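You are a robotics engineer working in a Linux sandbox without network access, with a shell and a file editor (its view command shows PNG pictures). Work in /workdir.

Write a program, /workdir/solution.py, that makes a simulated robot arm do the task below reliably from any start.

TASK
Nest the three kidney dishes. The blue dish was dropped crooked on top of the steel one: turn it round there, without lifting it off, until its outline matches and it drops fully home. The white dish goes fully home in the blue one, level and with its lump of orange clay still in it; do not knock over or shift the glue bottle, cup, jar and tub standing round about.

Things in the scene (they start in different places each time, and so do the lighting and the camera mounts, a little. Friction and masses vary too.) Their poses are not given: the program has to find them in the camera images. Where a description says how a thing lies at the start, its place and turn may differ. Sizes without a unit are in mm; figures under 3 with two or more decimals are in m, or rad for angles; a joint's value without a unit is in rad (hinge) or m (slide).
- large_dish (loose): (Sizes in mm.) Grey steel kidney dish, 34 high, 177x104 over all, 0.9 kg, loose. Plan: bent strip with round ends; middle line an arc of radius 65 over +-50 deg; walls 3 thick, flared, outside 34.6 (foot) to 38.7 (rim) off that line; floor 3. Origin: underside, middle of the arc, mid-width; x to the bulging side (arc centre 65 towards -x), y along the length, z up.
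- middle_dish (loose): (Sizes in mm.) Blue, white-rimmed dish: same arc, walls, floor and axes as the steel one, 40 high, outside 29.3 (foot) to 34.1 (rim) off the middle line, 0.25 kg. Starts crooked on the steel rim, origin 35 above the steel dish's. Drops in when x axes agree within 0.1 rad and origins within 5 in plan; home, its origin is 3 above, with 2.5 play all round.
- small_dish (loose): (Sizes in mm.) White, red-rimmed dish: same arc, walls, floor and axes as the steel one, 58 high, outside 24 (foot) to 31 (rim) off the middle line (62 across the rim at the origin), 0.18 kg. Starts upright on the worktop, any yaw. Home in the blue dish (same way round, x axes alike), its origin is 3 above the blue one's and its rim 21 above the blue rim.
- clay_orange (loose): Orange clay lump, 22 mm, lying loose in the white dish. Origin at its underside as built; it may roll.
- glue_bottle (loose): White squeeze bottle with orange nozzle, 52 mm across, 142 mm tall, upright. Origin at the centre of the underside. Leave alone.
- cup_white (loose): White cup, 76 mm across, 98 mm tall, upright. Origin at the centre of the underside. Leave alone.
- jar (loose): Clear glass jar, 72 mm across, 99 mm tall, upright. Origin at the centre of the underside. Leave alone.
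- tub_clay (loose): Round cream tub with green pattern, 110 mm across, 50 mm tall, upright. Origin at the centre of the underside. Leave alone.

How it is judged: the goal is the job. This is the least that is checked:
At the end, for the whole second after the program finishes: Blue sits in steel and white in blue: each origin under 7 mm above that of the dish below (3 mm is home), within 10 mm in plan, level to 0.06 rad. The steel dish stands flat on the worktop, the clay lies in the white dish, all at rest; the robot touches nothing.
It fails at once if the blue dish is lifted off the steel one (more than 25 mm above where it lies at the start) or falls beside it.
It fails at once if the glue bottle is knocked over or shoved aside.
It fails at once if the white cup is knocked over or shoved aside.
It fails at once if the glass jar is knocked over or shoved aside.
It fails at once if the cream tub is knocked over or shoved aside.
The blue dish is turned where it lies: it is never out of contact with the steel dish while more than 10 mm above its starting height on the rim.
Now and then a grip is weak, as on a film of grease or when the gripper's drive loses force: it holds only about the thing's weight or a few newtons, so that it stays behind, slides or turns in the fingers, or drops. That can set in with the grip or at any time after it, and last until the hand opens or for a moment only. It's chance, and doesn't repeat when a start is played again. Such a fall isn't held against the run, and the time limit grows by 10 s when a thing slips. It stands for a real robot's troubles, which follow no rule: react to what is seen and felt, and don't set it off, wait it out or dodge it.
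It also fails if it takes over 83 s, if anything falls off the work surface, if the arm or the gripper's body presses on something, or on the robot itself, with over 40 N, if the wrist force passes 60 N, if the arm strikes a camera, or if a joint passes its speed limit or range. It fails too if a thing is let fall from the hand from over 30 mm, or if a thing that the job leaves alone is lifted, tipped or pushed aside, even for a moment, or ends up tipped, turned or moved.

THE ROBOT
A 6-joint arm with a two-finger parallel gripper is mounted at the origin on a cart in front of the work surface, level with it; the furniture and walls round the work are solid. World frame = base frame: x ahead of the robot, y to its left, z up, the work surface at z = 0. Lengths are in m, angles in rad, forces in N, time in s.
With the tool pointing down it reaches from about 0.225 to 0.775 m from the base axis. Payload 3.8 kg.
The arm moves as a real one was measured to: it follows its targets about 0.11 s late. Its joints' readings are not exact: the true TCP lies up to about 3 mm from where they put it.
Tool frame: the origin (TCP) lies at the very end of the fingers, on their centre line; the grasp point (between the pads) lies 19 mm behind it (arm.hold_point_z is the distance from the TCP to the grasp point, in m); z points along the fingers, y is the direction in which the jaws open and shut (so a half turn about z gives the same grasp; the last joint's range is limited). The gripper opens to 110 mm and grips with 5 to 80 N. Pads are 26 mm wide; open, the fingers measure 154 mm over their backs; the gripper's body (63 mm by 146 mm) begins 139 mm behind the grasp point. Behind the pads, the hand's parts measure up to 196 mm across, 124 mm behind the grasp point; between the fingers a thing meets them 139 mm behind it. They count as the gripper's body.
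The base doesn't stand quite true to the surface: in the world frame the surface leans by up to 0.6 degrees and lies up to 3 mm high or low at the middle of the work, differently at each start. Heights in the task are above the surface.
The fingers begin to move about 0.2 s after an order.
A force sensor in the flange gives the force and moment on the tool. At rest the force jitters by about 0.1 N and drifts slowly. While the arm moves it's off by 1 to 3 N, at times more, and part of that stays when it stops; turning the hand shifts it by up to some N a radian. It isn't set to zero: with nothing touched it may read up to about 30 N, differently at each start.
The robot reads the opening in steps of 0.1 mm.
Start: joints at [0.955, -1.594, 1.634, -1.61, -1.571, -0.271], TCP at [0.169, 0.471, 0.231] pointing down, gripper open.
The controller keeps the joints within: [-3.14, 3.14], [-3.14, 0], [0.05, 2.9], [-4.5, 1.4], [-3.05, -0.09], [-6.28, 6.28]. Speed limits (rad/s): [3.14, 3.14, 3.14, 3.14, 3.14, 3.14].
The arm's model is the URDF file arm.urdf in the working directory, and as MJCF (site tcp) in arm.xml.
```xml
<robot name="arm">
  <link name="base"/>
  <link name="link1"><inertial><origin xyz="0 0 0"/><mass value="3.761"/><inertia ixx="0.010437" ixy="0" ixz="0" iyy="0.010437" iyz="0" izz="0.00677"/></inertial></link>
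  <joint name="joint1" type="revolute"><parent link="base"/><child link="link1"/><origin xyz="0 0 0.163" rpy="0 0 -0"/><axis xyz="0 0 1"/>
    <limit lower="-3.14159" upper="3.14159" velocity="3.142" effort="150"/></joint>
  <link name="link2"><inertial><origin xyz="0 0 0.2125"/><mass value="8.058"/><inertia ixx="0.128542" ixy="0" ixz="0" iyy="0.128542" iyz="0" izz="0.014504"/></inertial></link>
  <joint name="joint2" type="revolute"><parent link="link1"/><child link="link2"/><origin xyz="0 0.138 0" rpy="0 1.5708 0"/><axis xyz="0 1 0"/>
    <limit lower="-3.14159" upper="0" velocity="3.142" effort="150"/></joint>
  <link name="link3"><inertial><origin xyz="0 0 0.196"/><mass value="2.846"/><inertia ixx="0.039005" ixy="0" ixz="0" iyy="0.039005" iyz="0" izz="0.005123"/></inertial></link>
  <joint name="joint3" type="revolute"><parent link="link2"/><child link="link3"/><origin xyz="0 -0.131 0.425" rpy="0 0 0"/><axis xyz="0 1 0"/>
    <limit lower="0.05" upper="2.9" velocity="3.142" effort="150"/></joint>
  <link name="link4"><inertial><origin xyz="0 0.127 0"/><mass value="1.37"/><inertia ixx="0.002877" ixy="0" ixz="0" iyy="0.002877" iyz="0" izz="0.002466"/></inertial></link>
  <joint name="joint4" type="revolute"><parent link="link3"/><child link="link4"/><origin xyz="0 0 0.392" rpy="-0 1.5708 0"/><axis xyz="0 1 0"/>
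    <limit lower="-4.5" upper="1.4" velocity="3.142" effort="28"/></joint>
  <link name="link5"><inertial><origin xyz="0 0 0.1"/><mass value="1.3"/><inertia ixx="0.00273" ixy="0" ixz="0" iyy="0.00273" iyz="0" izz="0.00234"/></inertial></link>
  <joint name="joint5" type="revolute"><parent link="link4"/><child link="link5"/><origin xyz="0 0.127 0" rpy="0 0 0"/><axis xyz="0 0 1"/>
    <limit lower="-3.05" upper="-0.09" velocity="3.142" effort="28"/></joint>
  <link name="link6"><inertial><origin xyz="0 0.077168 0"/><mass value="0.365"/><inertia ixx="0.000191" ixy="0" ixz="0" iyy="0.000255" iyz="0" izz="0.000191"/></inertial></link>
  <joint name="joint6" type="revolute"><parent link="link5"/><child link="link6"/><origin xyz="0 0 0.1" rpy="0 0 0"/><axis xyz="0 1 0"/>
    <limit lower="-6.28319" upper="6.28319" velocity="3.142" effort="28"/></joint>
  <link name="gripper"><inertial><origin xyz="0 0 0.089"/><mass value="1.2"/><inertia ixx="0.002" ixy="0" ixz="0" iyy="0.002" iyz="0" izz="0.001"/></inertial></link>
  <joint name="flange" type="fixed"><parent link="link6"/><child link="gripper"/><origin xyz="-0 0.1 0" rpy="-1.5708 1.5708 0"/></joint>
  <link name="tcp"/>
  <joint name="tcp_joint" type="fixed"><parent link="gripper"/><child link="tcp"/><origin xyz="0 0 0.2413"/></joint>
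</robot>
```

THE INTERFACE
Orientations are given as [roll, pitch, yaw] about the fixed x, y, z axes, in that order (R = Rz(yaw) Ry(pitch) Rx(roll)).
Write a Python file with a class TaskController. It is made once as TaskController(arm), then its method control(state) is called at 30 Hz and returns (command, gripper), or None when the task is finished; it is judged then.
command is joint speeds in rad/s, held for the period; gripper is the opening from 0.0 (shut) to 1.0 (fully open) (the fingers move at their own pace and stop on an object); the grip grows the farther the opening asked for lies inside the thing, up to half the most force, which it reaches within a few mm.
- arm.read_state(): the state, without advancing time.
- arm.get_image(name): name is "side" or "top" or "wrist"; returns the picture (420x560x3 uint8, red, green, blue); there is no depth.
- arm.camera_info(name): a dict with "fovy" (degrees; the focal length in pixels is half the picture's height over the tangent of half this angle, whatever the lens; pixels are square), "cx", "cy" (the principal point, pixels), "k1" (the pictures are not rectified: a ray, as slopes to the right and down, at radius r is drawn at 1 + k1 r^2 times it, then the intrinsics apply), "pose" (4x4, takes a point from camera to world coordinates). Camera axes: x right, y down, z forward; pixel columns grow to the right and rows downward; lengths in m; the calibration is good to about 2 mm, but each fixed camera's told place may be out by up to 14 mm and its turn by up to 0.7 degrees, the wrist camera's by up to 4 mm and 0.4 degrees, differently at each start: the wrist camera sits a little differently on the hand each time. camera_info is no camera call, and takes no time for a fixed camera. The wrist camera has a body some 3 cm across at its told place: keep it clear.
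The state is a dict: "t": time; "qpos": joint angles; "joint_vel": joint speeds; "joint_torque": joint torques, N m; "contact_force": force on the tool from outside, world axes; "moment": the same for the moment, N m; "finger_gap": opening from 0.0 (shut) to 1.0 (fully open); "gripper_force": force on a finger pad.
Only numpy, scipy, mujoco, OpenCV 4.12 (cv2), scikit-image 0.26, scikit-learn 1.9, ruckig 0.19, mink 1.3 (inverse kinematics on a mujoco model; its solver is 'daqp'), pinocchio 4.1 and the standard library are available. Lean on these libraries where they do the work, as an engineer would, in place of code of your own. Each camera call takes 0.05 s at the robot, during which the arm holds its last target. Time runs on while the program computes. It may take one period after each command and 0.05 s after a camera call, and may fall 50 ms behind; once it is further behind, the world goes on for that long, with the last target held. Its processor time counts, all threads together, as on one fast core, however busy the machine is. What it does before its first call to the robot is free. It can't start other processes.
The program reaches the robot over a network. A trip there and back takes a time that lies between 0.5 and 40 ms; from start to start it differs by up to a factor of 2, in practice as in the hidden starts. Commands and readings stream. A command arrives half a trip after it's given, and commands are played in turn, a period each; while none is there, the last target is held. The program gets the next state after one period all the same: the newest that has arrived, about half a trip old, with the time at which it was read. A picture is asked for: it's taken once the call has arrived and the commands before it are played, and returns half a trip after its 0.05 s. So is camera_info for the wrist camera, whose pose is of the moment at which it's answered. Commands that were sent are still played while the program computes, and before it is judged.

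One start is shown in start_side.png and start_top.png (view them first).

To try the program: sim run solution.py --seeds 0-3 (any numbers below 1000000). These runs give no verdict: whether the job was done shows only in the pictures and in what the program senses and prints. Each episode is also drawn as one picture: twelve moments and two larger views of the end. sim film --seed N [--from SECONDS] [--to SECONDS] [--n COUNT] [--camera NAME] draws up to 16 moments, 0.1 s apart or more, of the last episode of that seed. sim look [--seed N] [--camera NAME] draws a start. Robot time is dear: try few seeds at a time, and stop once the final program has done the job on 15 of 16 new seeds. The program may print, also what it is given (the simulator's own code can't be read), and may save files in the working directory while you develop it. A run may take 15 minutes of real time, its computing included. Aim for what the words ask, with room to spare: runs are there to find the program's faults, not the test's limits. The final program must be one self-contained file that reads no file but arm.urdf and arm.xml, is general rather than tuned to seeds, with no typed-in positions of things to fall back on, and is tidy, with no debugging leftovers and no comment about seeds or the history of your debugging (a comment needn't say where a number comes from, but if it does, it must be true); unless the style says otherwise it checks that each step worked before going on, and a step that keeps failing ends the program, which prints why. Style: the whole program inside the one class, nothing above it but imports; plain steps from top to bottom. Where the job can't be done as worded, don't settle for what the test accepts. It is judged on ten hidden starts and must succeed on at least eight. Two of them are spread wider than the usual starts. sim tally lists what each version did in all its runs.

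View /workdir/start_side.png

View /workdir/start_top.png

```bash
cd /workdir; ls -la; cat arm.xml; sim --help; nproc; which python python3
```

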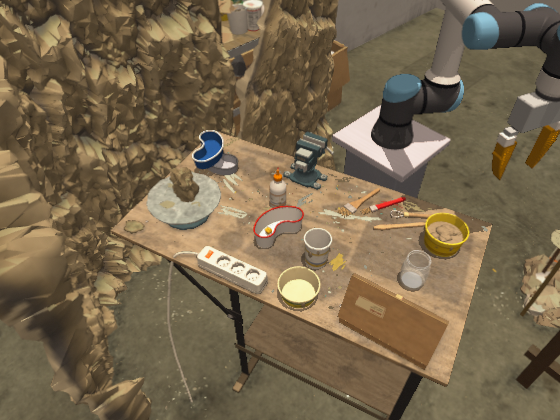

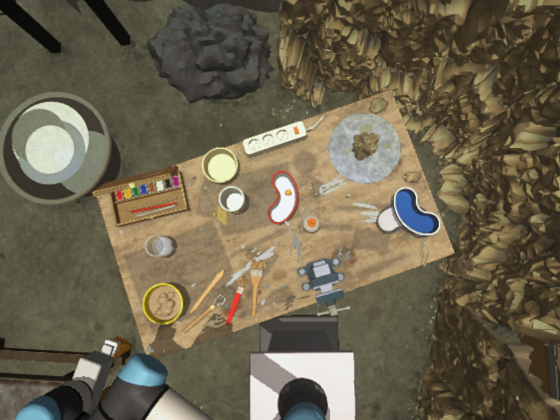

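```text
total 732
drwxr-xr-x  3 agent agent   4096 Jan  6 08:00 .
drwxr-xr-x 23 root  root    4096 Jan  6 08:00 ..
-rw-r--r--  1 agent agent   2853 Jan  1  1970 arm.urdf
-rw-r--r--  1 agent agent   1907 Jan  1  1970 arm.xml
drwxr-xr-x  2 agent agent   4096 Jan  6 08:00 pics
-rw-r--r--  1 agent agent 371704 Jan  1  1970 start_side.png
-rw-r--r--  1 agent agent 354881 Jan  1  1970 start_top.png
<mujoco model="arm">
  <compiler angle="radian" eulerseq="XYZ"/>
  <worldbody>
    <body name="link1" pos="0 0 0.163" euler="0 0 -0">
      <joint name="joint1" axis="0 0 1" range="-3.14159 3.14159" armature="2.93"/>
      <inertial pos="0 0 0" mass="3.761" fullinertia="0.010437 0.010437 0.00677 0 0 0"/>
      <body name="link2" pos="0 0.138 0" euler="0 1.5708 0">
        <joint name="joint2" axis="0 1 0" range="-3.14159 0" armature="2.94"/>
        <inertial pos="0 0 0.2125" mass="8.058" fullinertia="0.128542 0.128542 0.014504 0 0 0"/>
        <body name="link3" pos="0 -0.131 0.425" euler="0 0 0">
          <joint name="joint3" axis="0 1 0" range="0.05 2.9" armature="2.6"/>
          <inertial pos="0 0 0.196" mass="2.846" fullinertia="0.039005 0.039005 0.005123 0 0 0"/>
          <body name="link4" pos="0 0 0.392" euler="-0 1.5708 0">
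            <joint name="joint4" axis="0 1 0" range="-4.5 1.4" armature="0.307"/>
            <inertial pos="0 0.127 0" mass="1.37" fullinertia="0.002877 0.002877 0.002466 0 0 0"/>
            <body name="link5" pos="0 0.127 0" euler="0 0 0">
              <joint name="joint5" axis="0 0 1" range="-3.05 -0.09" armature="0.302"/>
              <inertial pos="0 0 0.1" mass="1.3" fullinertia="0.00273 0.00273 0.00234 0 0 0"/>
              <body name="link6" pos="0 0 0.1" euler="0 0 0">
                <joint name="joint6" axis="0 1 0" range="-6.28319 6.28319" armature="0.292"/>
                <inertial pos="0 0.077168 0" mass="0.365" fullinertia="0.000191 0.000255 0.000191 0 0 0"/>
                <body name="gripper" pos="-0 0.1 0" euler="-1.5708 1.5708 0">
                  <inertial pos="0 0 0.089" mass="1.2" diaginertia="0.002 0.002 0.001"/>
                  <site name="tcp" pos="0 0 0.2413"/>
                </body>
              </body>
            </body>
          </body>
        </body>
      </body>
    </body>
  </worldbody>
</mujoco>usage: sim [-h] {run,look,film,tally} ...

positional arguments:
  {run,look,film,tally}

options:
  -h, --help            show this help message and exit
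4
/bin/python
/bin/python3
```

```bash
cd /workdir; for c in run look film tally; do sim $c --help; done; for s in 0 1 2 3; do sim look --seed $s; done; sim look --seed 0 --camera wrist; ls pics
```

```text
usage: sim run [-h] [--seeds SEEDS] [--film] program

positional arguments:
  program

options:
  -h, --help     show this help message and exit
  --seeds SEEDS
  --film
usage: sim look [-h] [--seed SEED] [--camera CAMERA]

options:
  -h, --help       show this help message and exit
  --seed SEED
  --camera CAMERA
usage: sim film [-h] [--seed SEED] [--from START] [--to STOP] [--n N]
                [--camera CAMERA]

options:
  -h, --help       show this help message and exit
  --seed SEED
  --from START
  --to STOP
  --n N
  --camera CAMERA
usage: sim tally [-h] [program]

positional arguments:
  program

options:
  -h, --help  show this help message and exit
picture: /workdir/pics/look_1.png
picture: /workdir/pics/look_2.png
picture: /workdir/pics/look_3.png
picture: /workdir/pics/look_4.png
picture: /workdir/pics/look_5.png
look_1.png
look_2.png
look_3.png
look_4.png
look_5.png
```

View /workdir/pics/look_1.png

View /workdir/pics/look_2.png

View /workdir/pics/look_3.png

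View /workdir/pics/look_5.png

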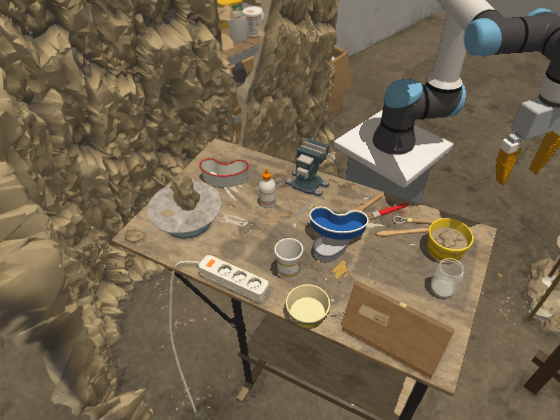

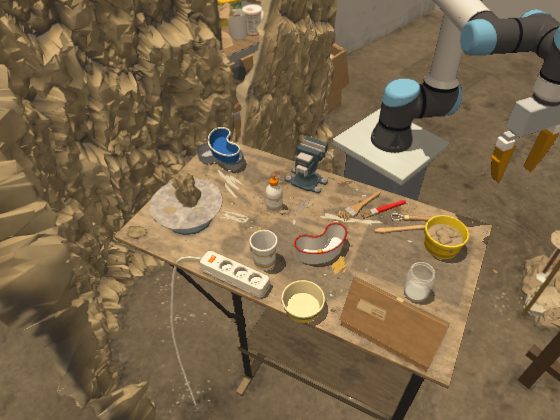

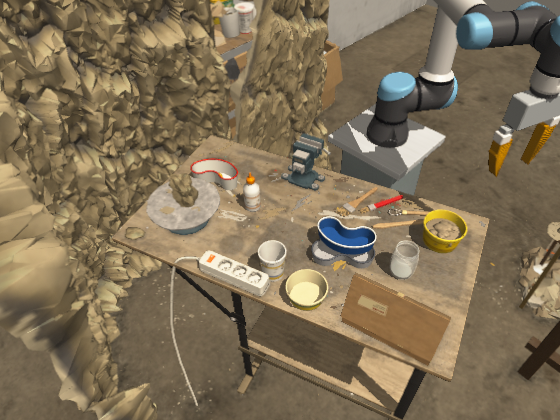

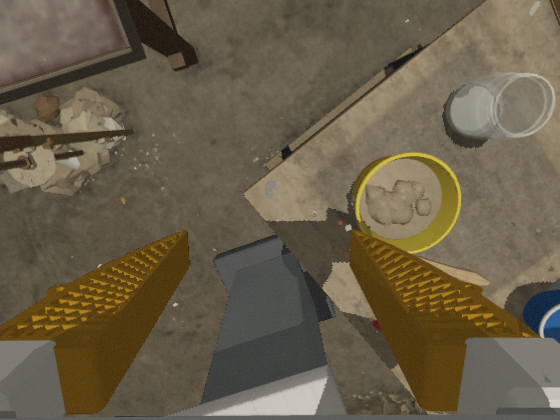

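```bash
cd /workdir; for s in 0 1 2 3 4 5 6 7 8 9 10 11; do sim look --seed $s --camera top; done >/dev/null; python -c "
import cv2,numpy as np
ims=[cv2.imread(f'pics/look_{i}.png')[70:370,80:480] for i in range(6,18)]
cv2.imwrite('g.png',np.vstack([np.hstack(ims[i*4:i*4+4]) for i in range(3)]))"
mkdir -p d; cat > probe.py <<'E'
import numpy as np, cv2, time
class TaskController:
    def __init__(s,arm):
        s.arm=arm
        print([a for a in dir(arm) if not a.startswith('_')], arm.hold_point_z)
    def control(s,st):
        np.set_printoptions(precision=4,suppress=True)
        print(st)
        for n in ('top','side','wrist'):
            print(n,s.arm.camera_info(n))
        return None
E
sim run probe.py --seeds 0
```

View /workdir/g.png

```text
seed 0: ran (1.31 s)
  peaks (forces smoothed over 0.04 s; joint_speed as a share of its limit): {'wrist_N': 0.03, 'joint_speed': 0.0}
  printed:
    ['Unreachable', 'camera_info', 'get_image', 'hold_point_z', 'read_state'] 0.0189
    {'t': 0.0, 'qpos': array([ 0.9547, -1.5943,  1.6338, -1.6103, -1.5708, -0.2713]), 'joint_vel': array([ 0.0008, -0.0006, -0.0015, -0.0003, -0.0013, -0.0003]), 'joint_torque': array([  0.0314, -23.4797, -24.549 ,  -2.8683,  -0.0218,   0.0217]), 'contact_force': array([ 2.2952,  4.0643, -6.7856]), 'moment': array([ 0.1765, -0.0251,  0.0452]), 'gripper_force': 0.0, 'finger_gap': 1.0000180995475114}
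    top {'fovy': 50.75183578713152, 'cx': 280.833413336041, 'cy': 212.22007506288497, 'k1': -0.012217849614428651, 'pose': array([[-0.003 , -0.9942,  0.1078,  0.4556],
           [-1.    ,  0.0035,  0.004 ,  0.0501],
           [-0.0043, -0.1078, -0.9942,  1.3668],
           [ 0.    ,  0.    ,  0.    ,  1.    ]])}
    side {'fovy': 49.82535480678831, 'cx': 283.63557816122955, 'cy': 212.70797066785016, 'k1': -0.028506542513118995, 'pose': array([[-0.7206,  0.4972, -0.4832,  1.208 ],
           [ 0.6933,  0.5192, -0.4997,  0.6853],
           [ 0.0024, -0.6951, -0.7189,  1.0047],
           [ 0.    ,  0.    ,  0.    ,  1.    ]])}
    wrist {'fovy': 63.143534856091414, 'cx': 278.82164553877027, 'cy': 206.39562007965105, 'k1': 0.009929799375662317, 'pose': array([[ 0.941 , -0.328 , -0.0833,  0.2061],
           [-0.3384, -0.9117, -0.233 ,  0.5462],
           [ 0.0005,  0.2475, -0.9689,  0.4517],
           [ 0.    ,  0.    ,  0.    ,  1.    ]])}
1 run
```

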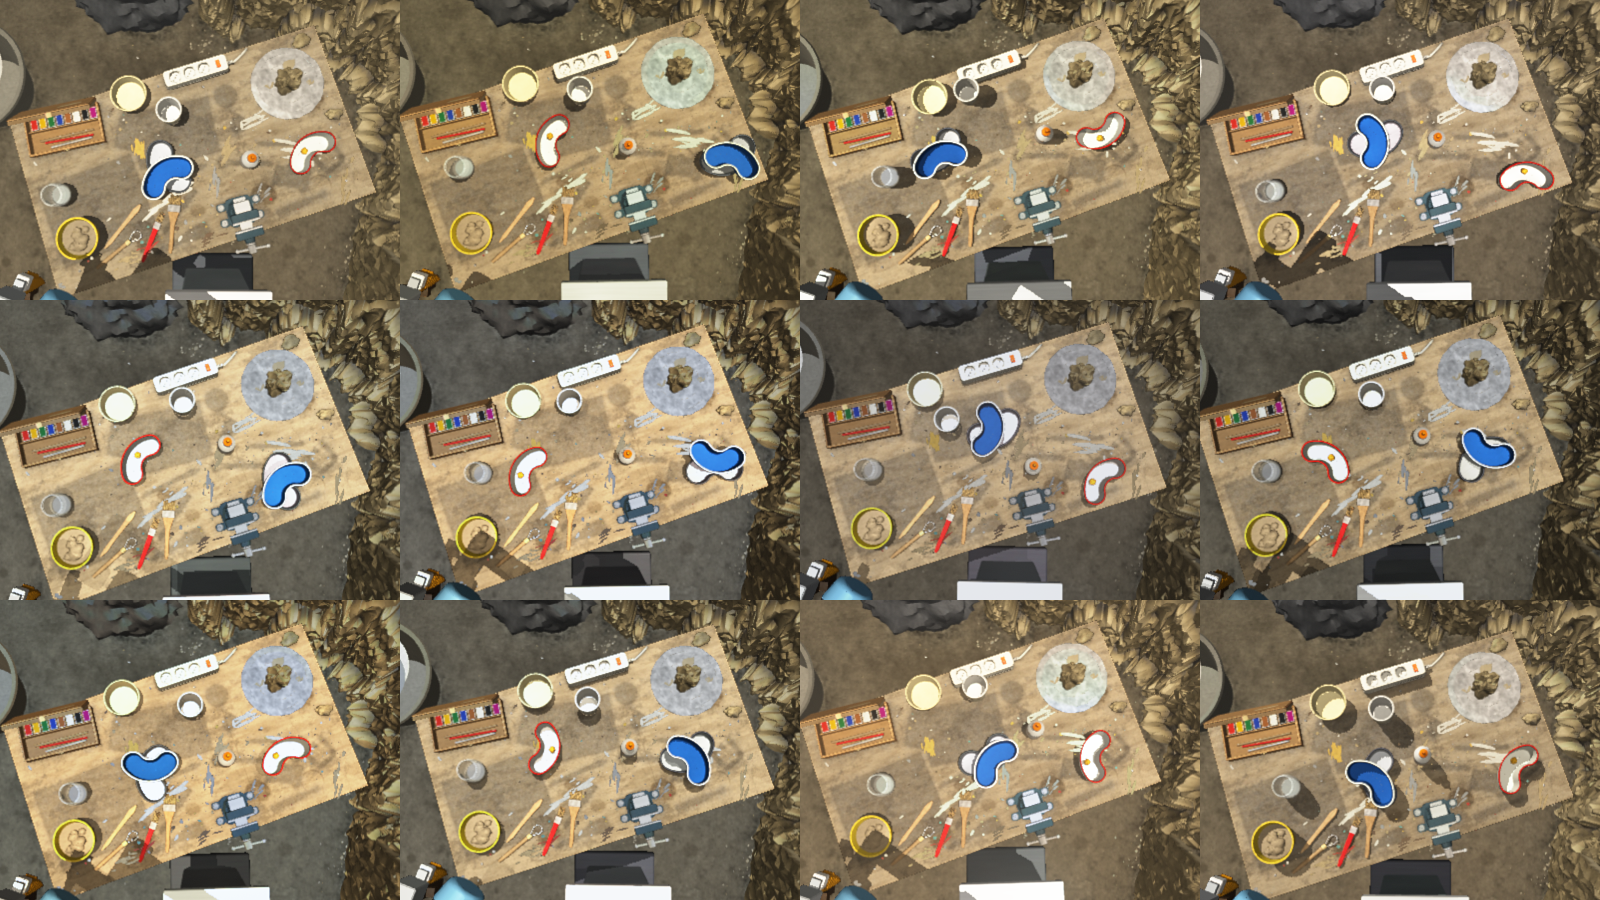

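```bash
cd /workdir; cat > base.py <<'E'
import numpy as np, cv2, mujoco, pickle, time
from scipy.spatial.transform import Rotation
class TaskController:
    DT=1/30
    def __init__(s,arm):
        s.arm=arm
        s.m=mujoco.MjModel.from_xml_path('arm.xml'); s.d=mujoco.MjData(s.m)
        s.grip=1.0; s.q=None; s.steps=s.job()
    def control(s,st):
        s.st=st
        if s.q is None: s.q=np.array(st['qpos'])
        q=next(s.steps,None)
        if q is None: return None
        v=(q-s.q)/s.DT; s.q=q
        return v,s.grip
    def fk(s,q):
        s.d.qpos[:]=q; mujoco.mj_kinematics(s.m,s.d)
        T=np.eye(4); T[:3,:3]=s.d.site_xmat[0].reshape(3,3); T[:3,3]=s.d.site_xpos[0]; return T
    def ik(s,p,q):
        R=Rotation.from_euler('xyz',[np.pi,0,p[3]]).as_matrix(); J=np.zeros((6,6)); q=q.copy()
        for _ in range(8):
            T=s.fk(q); e=np.r_[p[:3]-T[:3,3],Rotation.from_matrix(R@T[:3,:3].T).as_rotvec()]
            if abs(e).max()<1e-6: break
            mujoco.mj_comPos(s.m,s.d); mujoco.mj_jacSite(s.m,s.d,J[:3],J[3:],0)
            q+=np.linalg.solve(J,e)
        return q
    def move(s,p):
        a=s.p.copy(); d=np.array(p)-a
        T=max(np.linalg.norm(d[:3])/0.25,abs(d[3])/1.1,0.7); n=int(T*30)
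        for i in range(1,n+1):
            u=i/n; s.p=a+d*(10*u**3-15*u**4+6*u**5); yield s.ik(s.p,s.q)
    def wait(s,t):
        for _ in range(int(t*30)): yield s.q
    @staticmethod
    def project(info,P):
        T=info['pose']; c=(P-T[:3,3])@T[:3,:3]; u=c[...,:2]/c[...,2:]
        u=u*(1+info['k1']*(u*u).sum(-1,keepdims=True))
        return u*210/np.tan(np.radians(info['fovy'])/2)+[info['cx'],info['cy']]
    @staticmethod
    def outline(w,n=24):
        A=np.radians(50); R=.065
        a=np.linspace(-A,A,2*n,endpoint=False); b=np.linspace(0,np.pi,n,endpoint=False)
        m=np.r_[a,np.full(n,A),-a[::2],np.full(n,-A)]; nn=np.r_[a,A+b,np.pi-a[::2],np.pi-A+b]
        return np.c_[R*np.cos(m)-R,R*np.sin(m)]+w*np.c_[np.cos(nn),np.sin(nn)]
    def coarse(s,img,info,kind):
        f=img.astype(np.float32); r,g,b=f[...,0],f[...,1],f[...,2]
        if kind=='blue': mp=np.clip((b-r)/(b+r+20)*3,0,1); z=.06
        else: mp=np.clip((r-1.5*g)/(r+20)*5,0,1)*(g<b*1.5+10); z=.058
        res=.003; X,Y=np.meshgrid(np.arange(.1,.9,res),np.arange(-.6,.6,res))
        uv=s.project(info,np.dstack([X,Y,np.full_like(X,z)])).astype(np.float32)
        pl=cv2.remap(mp.astype(np.float32),uv,None,cv2.INTER_LINEAR)
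        best=(-1,)
        for yaw in np.arange(60)*np.pi/30:
            Rz=np.array([[np.cos(yaw),-np.sin(yaw)],[np.sin(yaw),np.cos(yaw)]])
            t=np.zeros((71,71),np.float32); pts=np.int32((s.outline(.03)@Rz.T/res+35)*16)
            if kind=='blue': cv2.fillPoly(t,[pts],1,shift=4)
            else: cv2.polylines(t,[pts],True,1,1,shift=4)
            t=cv2.GaussianBlur(t,(0,0),1); t-=t.mean()
            _,v,_,l=cv2.minMaxLoc(cv2.matchTemplate(pl,t,cv2.TM_CCORR))
            if v>best[0]: best=(v,X[0,l[0]+35],Y[l[1]+35,0],yaw)
        return np.array(best)
    def snap(s,n):
        im=s.arm.get_image(n); info=s.arm.camera_info(n); st=s.arm.read_state()
        s.log.append(dict(n=n,im=im,info=info,T=s.fk(st['qpos']),st=st,q=s.q.copy())); return im,info
    def job(s):
        s.log=[]
        T=s.fk(s.q); s.p=np.r_[T[:3,3],np.arctan2(T[1,0],T[0,0])]; print(T,s.p)
        im,info=s.snap('top'); s.snap('side'); s.snap('wrist')
        print('cam in tool',np.linalg.inv(T)@s.log[-1]['info']['pose'])
        C=np.linalg.inv(T)@s.log[-1]['info']['pose']
        B=s.coarse(im,info,'blue'); W=s.coarse(im,info,'red'); print(B,W,s.arm.read_state()['t'])
        y0=s.p[3]
        for D,ys in ((B,(0,-1,-2,-3)),(W,(-3,-2))):
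            for k in ys:
                yaw=y0+(k+1)*np.pi/2
                off=-np.sign(C[0,3])*-0.02
                yield from s.move([D[1]+off*np.cos(yaw),D[2]+off*np.sin(yaw),.2,yaw])
                yield from s.wait(.4); s.snap('wrist'); print(np.round(s.st['qpos']-s.q,4),np.round(s.st['contact_force'],2))
        s.grip=0.6; yield from s.wait(1); s.snap('wrist')
        s.grip=0.; yield from s.wait(1.5); s.snap('wrist'); s.snap('side')
        pickle.dump((B,W,s.log),open(f'd/cap_{int(B[1]*1000)}_{int(B[2]*1000)}.pk','wb'))
E
python - <<'E'
import base,cv2,numpy as np,time
c=base.TaskController(None)
info={'fovy': 50.75, 'cx': 280.8, 'cy': 212.2, 'k1': -0.0122, 'pose': np.array([[-0.003 , -0.9942,  0.1078,  0.4556],[-1.    ,  0.0035,  0.004 ,  0.0501],[-0.0043, -0.1078, -0.9942,  1.3668],[0,0,0,1]])}
for i in range(6,18):
    im=cv2.imread(f'pics/look_{i}.png')[...,::-1]; t=time.process_time()
    print(i-6,c.coarse(im,info,'blue').round(3),c.coarse(im,info,'red').round(3),time.process_time()-t)
E
```

```text
0 [7.68975e+02 5.11000e-01 1.68000e-01 6.28000e-01] [59.372  0.583 -0.261  0.733] 0.33125392499999995
1 [ 7.6747e+02  5.5900e-01 -3.3600e-01  5.9690e+00] [62.781  0.613  0.216  1.257] 0.33621227899999995
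2 [7.42585e+02 5.65000e-01 2.43000e-01 4.19000e-01] [62.241  0.616 -0.255  3.665] 0.31004075799999997
3 [7.52112e+02 6.04000e-01 1.26000e-01 4.81700e+00] [67.429  0.508 -0.315  0.   ] 0.33708100900000026
4 [ 7.73458e+02  4.87000e-01 -1.80000e-01  7.33000e-01] [69.584  0.559  0.252  1.047] 0.3230387120000002
5 [ 7.52462e+02  5.41000e-01 -2.82000e-01  2.93200e+00] [59.003  0.526  0.288  1.047] 0.32624659399999967
6 [7.19817e+02 6.37000e-01 8.10000e-02 4.60800e+00] [59.068  0.499 -0.234  0.838] 0.3221874699999998
7 [ 7.72747e+02  5.62000e-01 -1.95000e-01  2.72300e+00] [72.244  0.559  0.267  5.655] 0.3219753700000001
8 [7.49429e+02 5.14000e-01 2.07000e-01 3.14200e+00] [65.368  0.574 -0.186  0.524] 0.3304985140000003
9 [ 7.62169e+02  5.59000e-01 -2.19000e-01  5.34100e+00] [63.741  0.577  0.21   4.503] 0.31456495100000037
10 [7.27484e+02 5.47000e-01 9.00000e-02 9.42000e-01] [48.022  0.562 -0.21   1.361] 0.3365089179999998
11 [7.71336e+02 4.93000e-01 1.32000e-01 5.55000e+00] [63.813  0.532 -0.273  0.942] 0.31769749299999983
```

```bash
cd /workdir; sim run base.py --seeds 1-3; ls d pics
```

```text
seed 1: ran (18.47 s, 0.23 s of it while the program computed)
  peaks (forces smoothed over 0.04 s; joint_speed as a share of its limit): {'wrist_N': 1.06, 'joint_speed': 0.71}
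  printed:
    [[-3.38015985e-01 -9.41140369e-01 -2.58174582e-06  1.68995956e-01]
     [-9.41140369e-01  3.38015985e-01 -3.87882751e-06  4.70572636e-01]
     [ 4.52319251e-06  1.11867951e-06 -1.00000000e+00  2.31099346e-01]
     [ 0.00000000e+00  0.00000000e+00  0.00000000e+00  1.00000000e+00]] [ 0.16899596  0.47057264  0.23109935 -1.91560433]
    cam in tool [[ 4.47585757e-04  9.68895061e-01  2.47471534e-01 -8.37302069e-02]
     [-9.99999796e-01  5.46421028e-04 -3.30700539e-04 -9.39877146e-03]
     [-4.55637769e-04 -2.47471336e-01  9.68895108e-01 -2.20625978e-01]
     [ 0.00000000e+00  0.00000000e+00  0.00000000e+00  1.00000000e+00]]
    [ 7.56036621e+02  5.11000000e-01 -3.39000000e-01  5.96902604e+00] [63.42829895  0.571       0.207       1.25663706] 0.4167
    [ 0. -0.  0.  0.  0. -0.] [ 1.67  6.45 -2.09]
    [ 0. -0.  0. -0. -0. -0.] [ 0.33 -4.17 -1.71]
    [ 0. -0.  0.  0. -0. -0.] [-8.95 -2.21 -1.41]
    [ 0.  0. -0.  0. -0. -0.] [-7.44  7.63 -1.44]
    [ 0. -0. -0. -0. -0. -0.] [-7.9   6.99 -1.6 ]
    [ 0. -0.  0.  0. -0.  0.] [-9.21 -2.55 -1.82]
seed 2: ran (16.5 s, 0.17 s of it while the program computed)
  peaks (forces smoothed over 0.04 s; joint_speed as a share of its limit): {'wrist_N': 1.32, 'joint_speed': 0.81}
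  printed:
    [[-3.38004691e-01 -9.41144425e-01 -2.58169927e-06  1.68990309e-01]
     [-9.41144425e-01  3.38004691e-01 -3.87885849e-06  4.70574664e-01]
     [ 4.52319251e-06  1.11867951e-06 -1.00000000e+00  2.31099346e-01]
     [ 0.00000000e+00  0.00000000e+00  0.00000000e+00  1.00000000e+00]] [ 0.16899031  0.47057466  0.23109935 -1.91559233]
    cam in tool [[ 4.59573420e-04  9.68895014e-01  2.47471696e-01 -8.37376667e-02]
     [-9.99999791e-01  5.58032317e-04 -3.27719928e-04 -9.39653141e-03]
     [-4.55623408e-04 -2.47471493e-01  9.68895068e-01 -2.20615307e-01]
     [ 0.00000000e+00  0.00000000e+00  0.00000000e+00  1.00000000e+00]]
    [7.62622192e+02 5.56000000e-01 2.40000000e-01 4.18879020e-01] [66.60742188  0.592      -0.267       3.56047167] 0.3583
    [-0.  0.  0.  0.  0.  0.] [-1.66  1.76 -5.76]
    [-0. -0. -0.  0. -0. -0.] [-0.1  -1.87 -5.52]
    [-0.  0. -0.  0. -0. -0.] [-3.79 -2.4  -5.58]
    [-0. -0.  0. -0. -0. -0.] [-4.52  0.94 -6.08]
    [-0.  0.  0.  0. -0. -0.] [-4.58  1.07 -6.24]
    [-0. -0.  0.  0. -0.  0.] [-3.45 -2.58 -6.28]
seed 3: ran (16.77 s, 0.28 s of it while the program computed)
  peaks (forces smoothed over 0.04 s; joint_speed as a share of its limit): {'wrist_N': 1.25, 'joint_speed': 0.74}
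  printed:
    [[-3.38015985e-01 -9.41140369e-01 -2.58174582e-06  1.68995956e-01]
     [-9.41140369e-01  3.38015985e-01 -3.87882751e-06  4.70572636e-01]
     [ 4.52319251e-06  1.11867951e-06 -1.00000000e+00  2.31099346e-01]
     [ 0.00000000e+00  0.00000000e+00  0.00000000e+00  1.00000000e+00]] [ 0.16899596  0.47057264  0.23109935 -1.91560433]
    cam in tool [[ 4.47592609e-04  9.68895127e-01  2.47471277e-01 -8.37334661e-02]
     [-9.99999796e-01  5.46442492e-04 -3.30757378e-04 -9.39773245e-03]
     [-4.55698033e-04 -2.47471078e-01  9.68895174e-01 -2.20629091e-01]
     [ 0.00000000e+00  0.00000000e+00  0.00000000e+00  1.00000000e+00]]
    [7.62338623e+02 5.80000000e-01 1.08000000e-01 4.81710874e+00] [71.29510498  0.481      -0.336       0.        ] 0.4583
    [-0. -0.  0.  0.  0.  0.] [-1.34 -0.13  0.31]
    [ 0.  0.  0.  0. -0. -0.] [ 1.31 -0.15  0.19]
    [ 0.  0. -0.  0. -0. -0.] [ 1.85 -2.59  0.55]
    [-0. -0. -0.  0. -0. -0.] [-0.74 -3.15 -0.38]
    [-0. -0.  0. -0. -0.  0.] [-1.15 -2.46  0.08]
    [-0.  0. -0.  0. -0.  0.] [ 1.45 -3.24  0.  ]
seed 1 drawn, picture: /workdir/pics/film_4_1.png
seed 2 drawn, picture: /workdir/pics/film_4_2.png
seed 3 drawn, picture: /workdir/pics/film_4_3.png
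3 run
d:
cap_511_-338.pk
cap_556_240.pk
cap_580_108.pk

pics:
film_4_1.png
film_4_2.png
film_4_3.png
look_1.png
look_10.png
look_11.png
look_12.png
look_13.png
look_14.png
look_15.png
look_16.png
look_17.png
look_2.png
look_3.png
look_4.png
look_5.png
look_6.png
look_7.png
look_8.png
look_9.png
```

```bash
cd /workdir; python - <<'E'
import pickle,glob,cv2,numpy as np
for k,f in enumerate(sorted(glob.glob('d/cap*'))):
    B,W,L=pickle.load(open(f,'rb'))
    ims=[l['im'][...,::-1] for l in L[3:12]]
    cv2.imwrite(f'g{k}.png',np.vstack([np.hstack(ims[i*3:i*3+3]) for i in range(3)]))
    for l in L:
        if l['n']=='wrist': print((np.linalg.inv(l['T'])@l['info']['pose'])[:3,3].round(4),l['st']['finger_gap'])
E
```

View /workdir/g0.png

View /workdir/g1.png

```text
[-0.0837 -0.0094 -0.2206] 1.0000180995475114
[-0.0837 -0.0094 -0.2206] 1.0000180995475114
[-0.0837 -0.0094 -0.2206] 1.0000180995475114
[-0.0837 -0.0094 -0.2206] 1.0000180995475114
[-0.0837 -0.0094 -0.2206] 1.0000180995475114
[-0.0837 -0.0094 -0.2206] 1.0000180995475114
[-0.0837 -0.0094 -0.2206] 1.0000180995475114
[-0.0837 -0.0094 -0.2206] 0.5997828054298643
[-0.0837 -0.0094 -0.2206] 0.004561085972850679
[-0.0837 -0.0094 -0.2206] 1.0000180995475114
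[-0.0837 -0.0094 -0.2206] 1.0000180995475114
[-0.0837 -0.0094 -0.2206] 1.0000180995475114
[-0.0837 -0.0094 -0.2206] 1.0000180995475114
[-0.0837 -0.0094 -0.2206] 1.0000180995475114
[-0.0837 -0.0094 -0.2206] 1.0000180995475114
[-0.0837 -0.0094 -0.2206] 1.0000180995475114
[-0.0837 -0.0094 -0.2206] 0.5997828054298643
[-0.0837 -0.0094 -0.2206] 0.004561085972850679
[-0.0837 -0.0094 -0.2206] 1.0000180995475114
[-0.0837 -0.0094 -0.2206] 1.0000180995475114
[-0.0837 -0.0094 -0.2206] 1.0000180995475114
[-0.0837 -0.0094 -0.2206] 1.0000180995475114
[-0.0837 -0.0094 -0.2206] 1.0000180995475114
[-0.0837 -0.0094 -0.2206] 1.0000180995475114
[-0.0837 -0.0094 -0.2206] 1.0000180995475114
[-0.0837 -0.0094 -0.2206] 0.5997828054298643
[-0.0837 -0.0094 -0.2206] 0.004561085972850679
```

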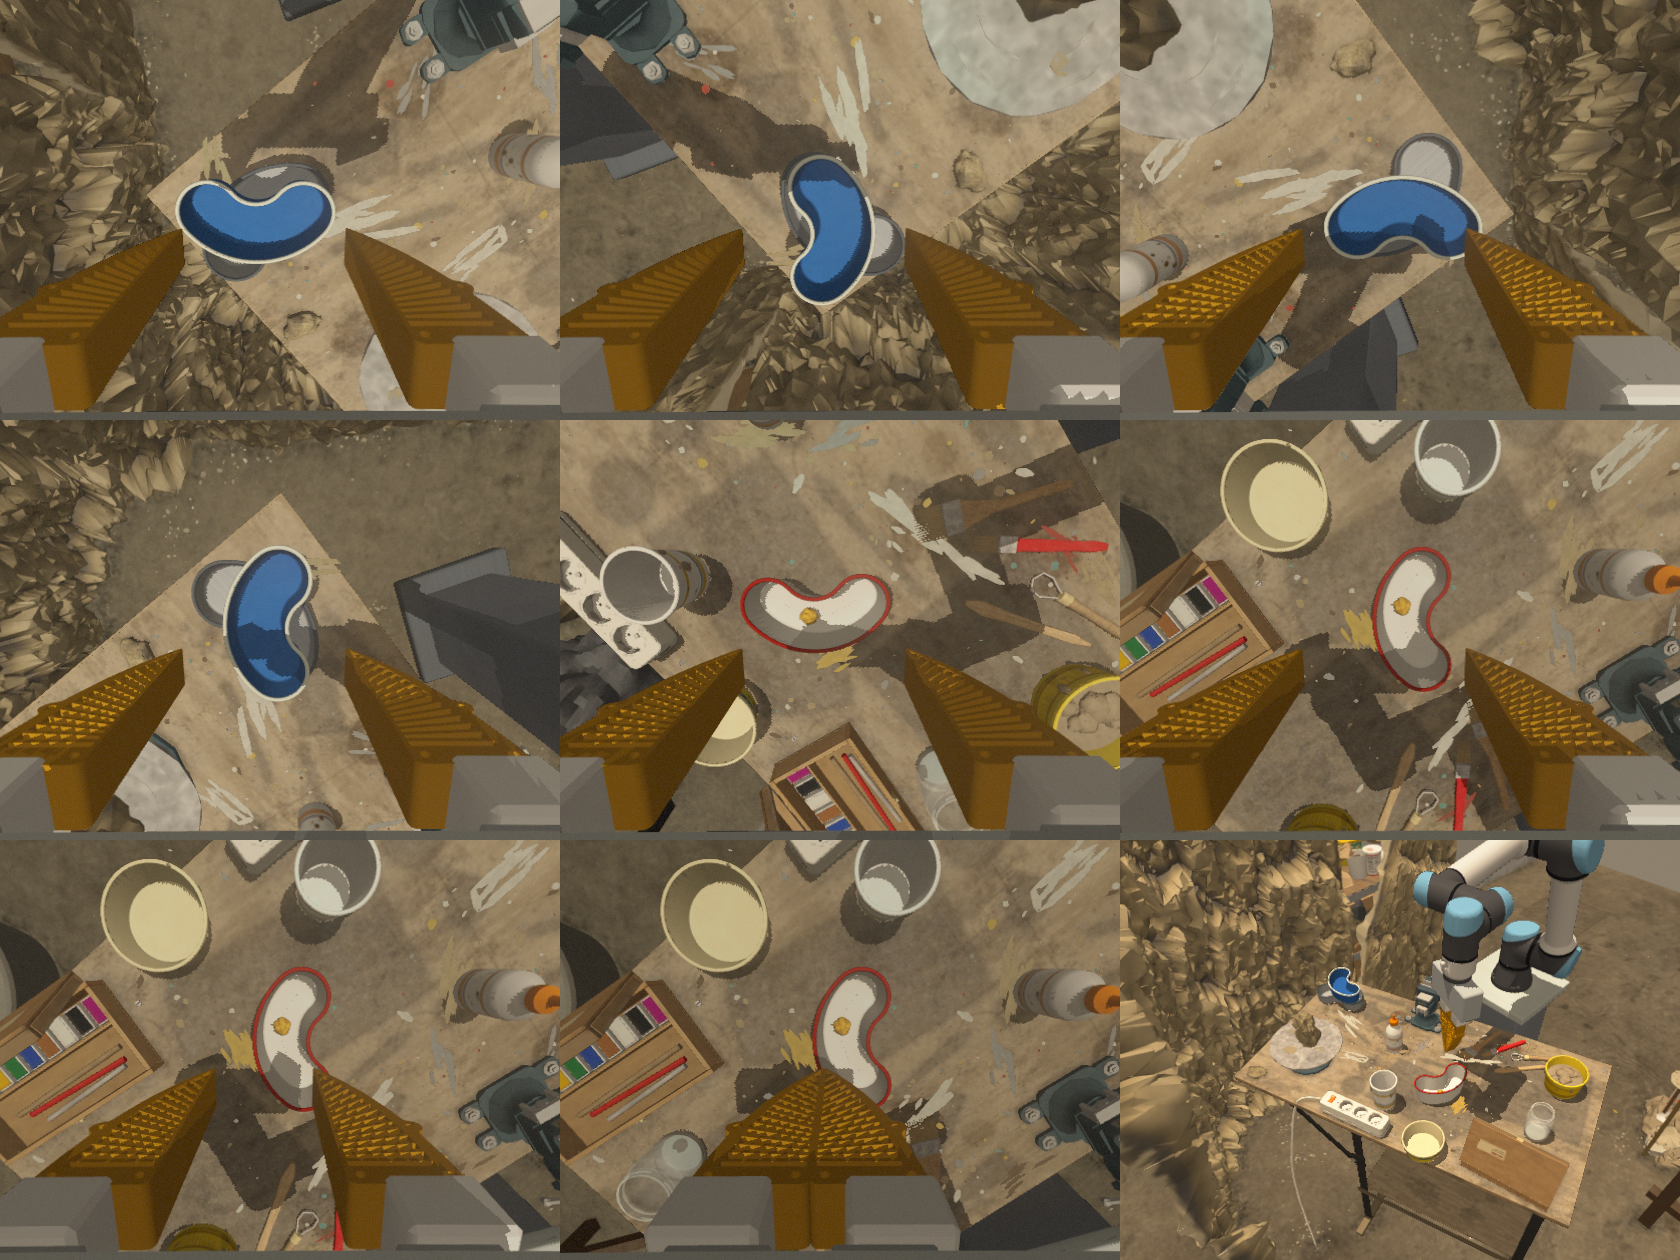

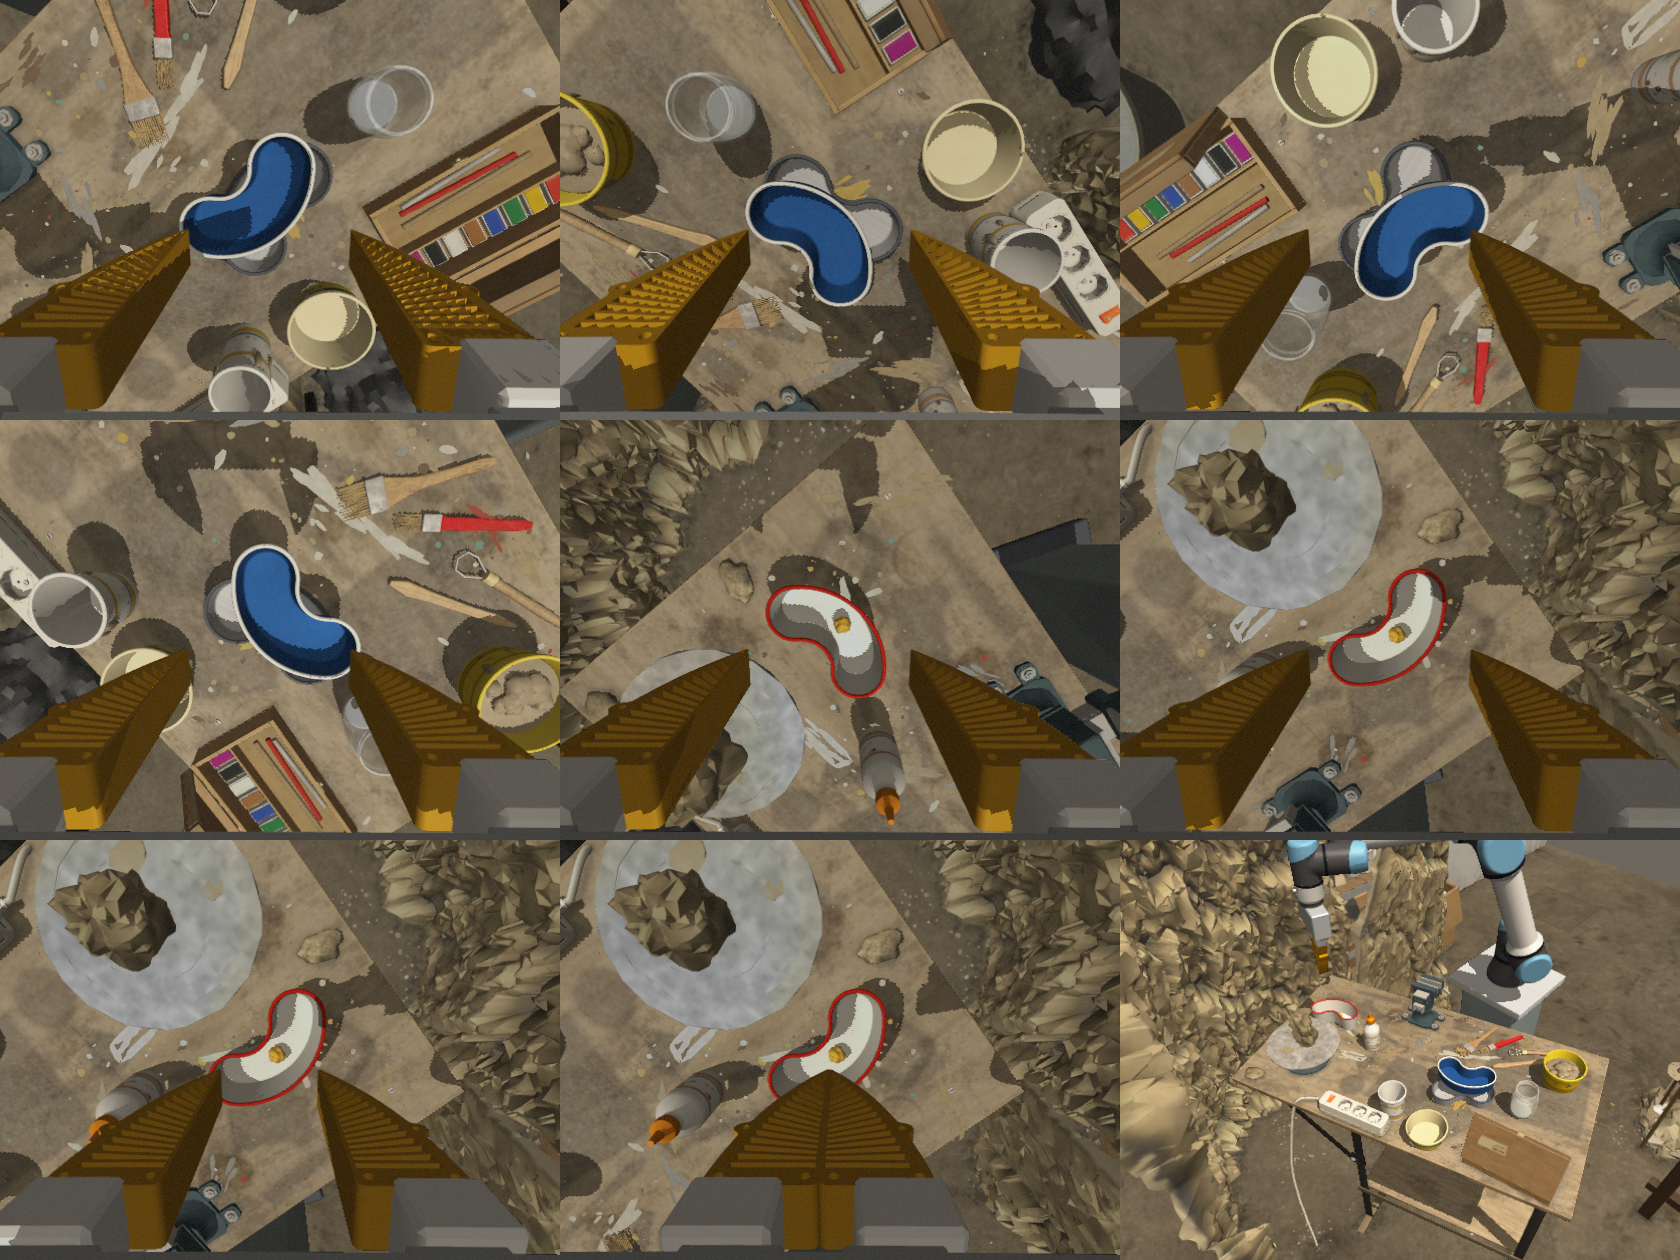

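```bash
cd /workdir; python - <<'E'
import pickle,glob,cv2,numpy as np
rows=[]
for k,f in enumerate(sorted(glob.glob('d/cap*'))):
    B,W,L=pickle.load(open(f,'rb'))
    rows.append(np.hstack([cv2.resize(l['im'][115:315,170:370,::-1],None,fx=2.4,fy=2.4,interpolation=cv2.INTER_CUBIC) for l in L[3:7]]))
cv2.imwrite('g.png',np.vstack(rows))
E
```

View /workdir/g.png

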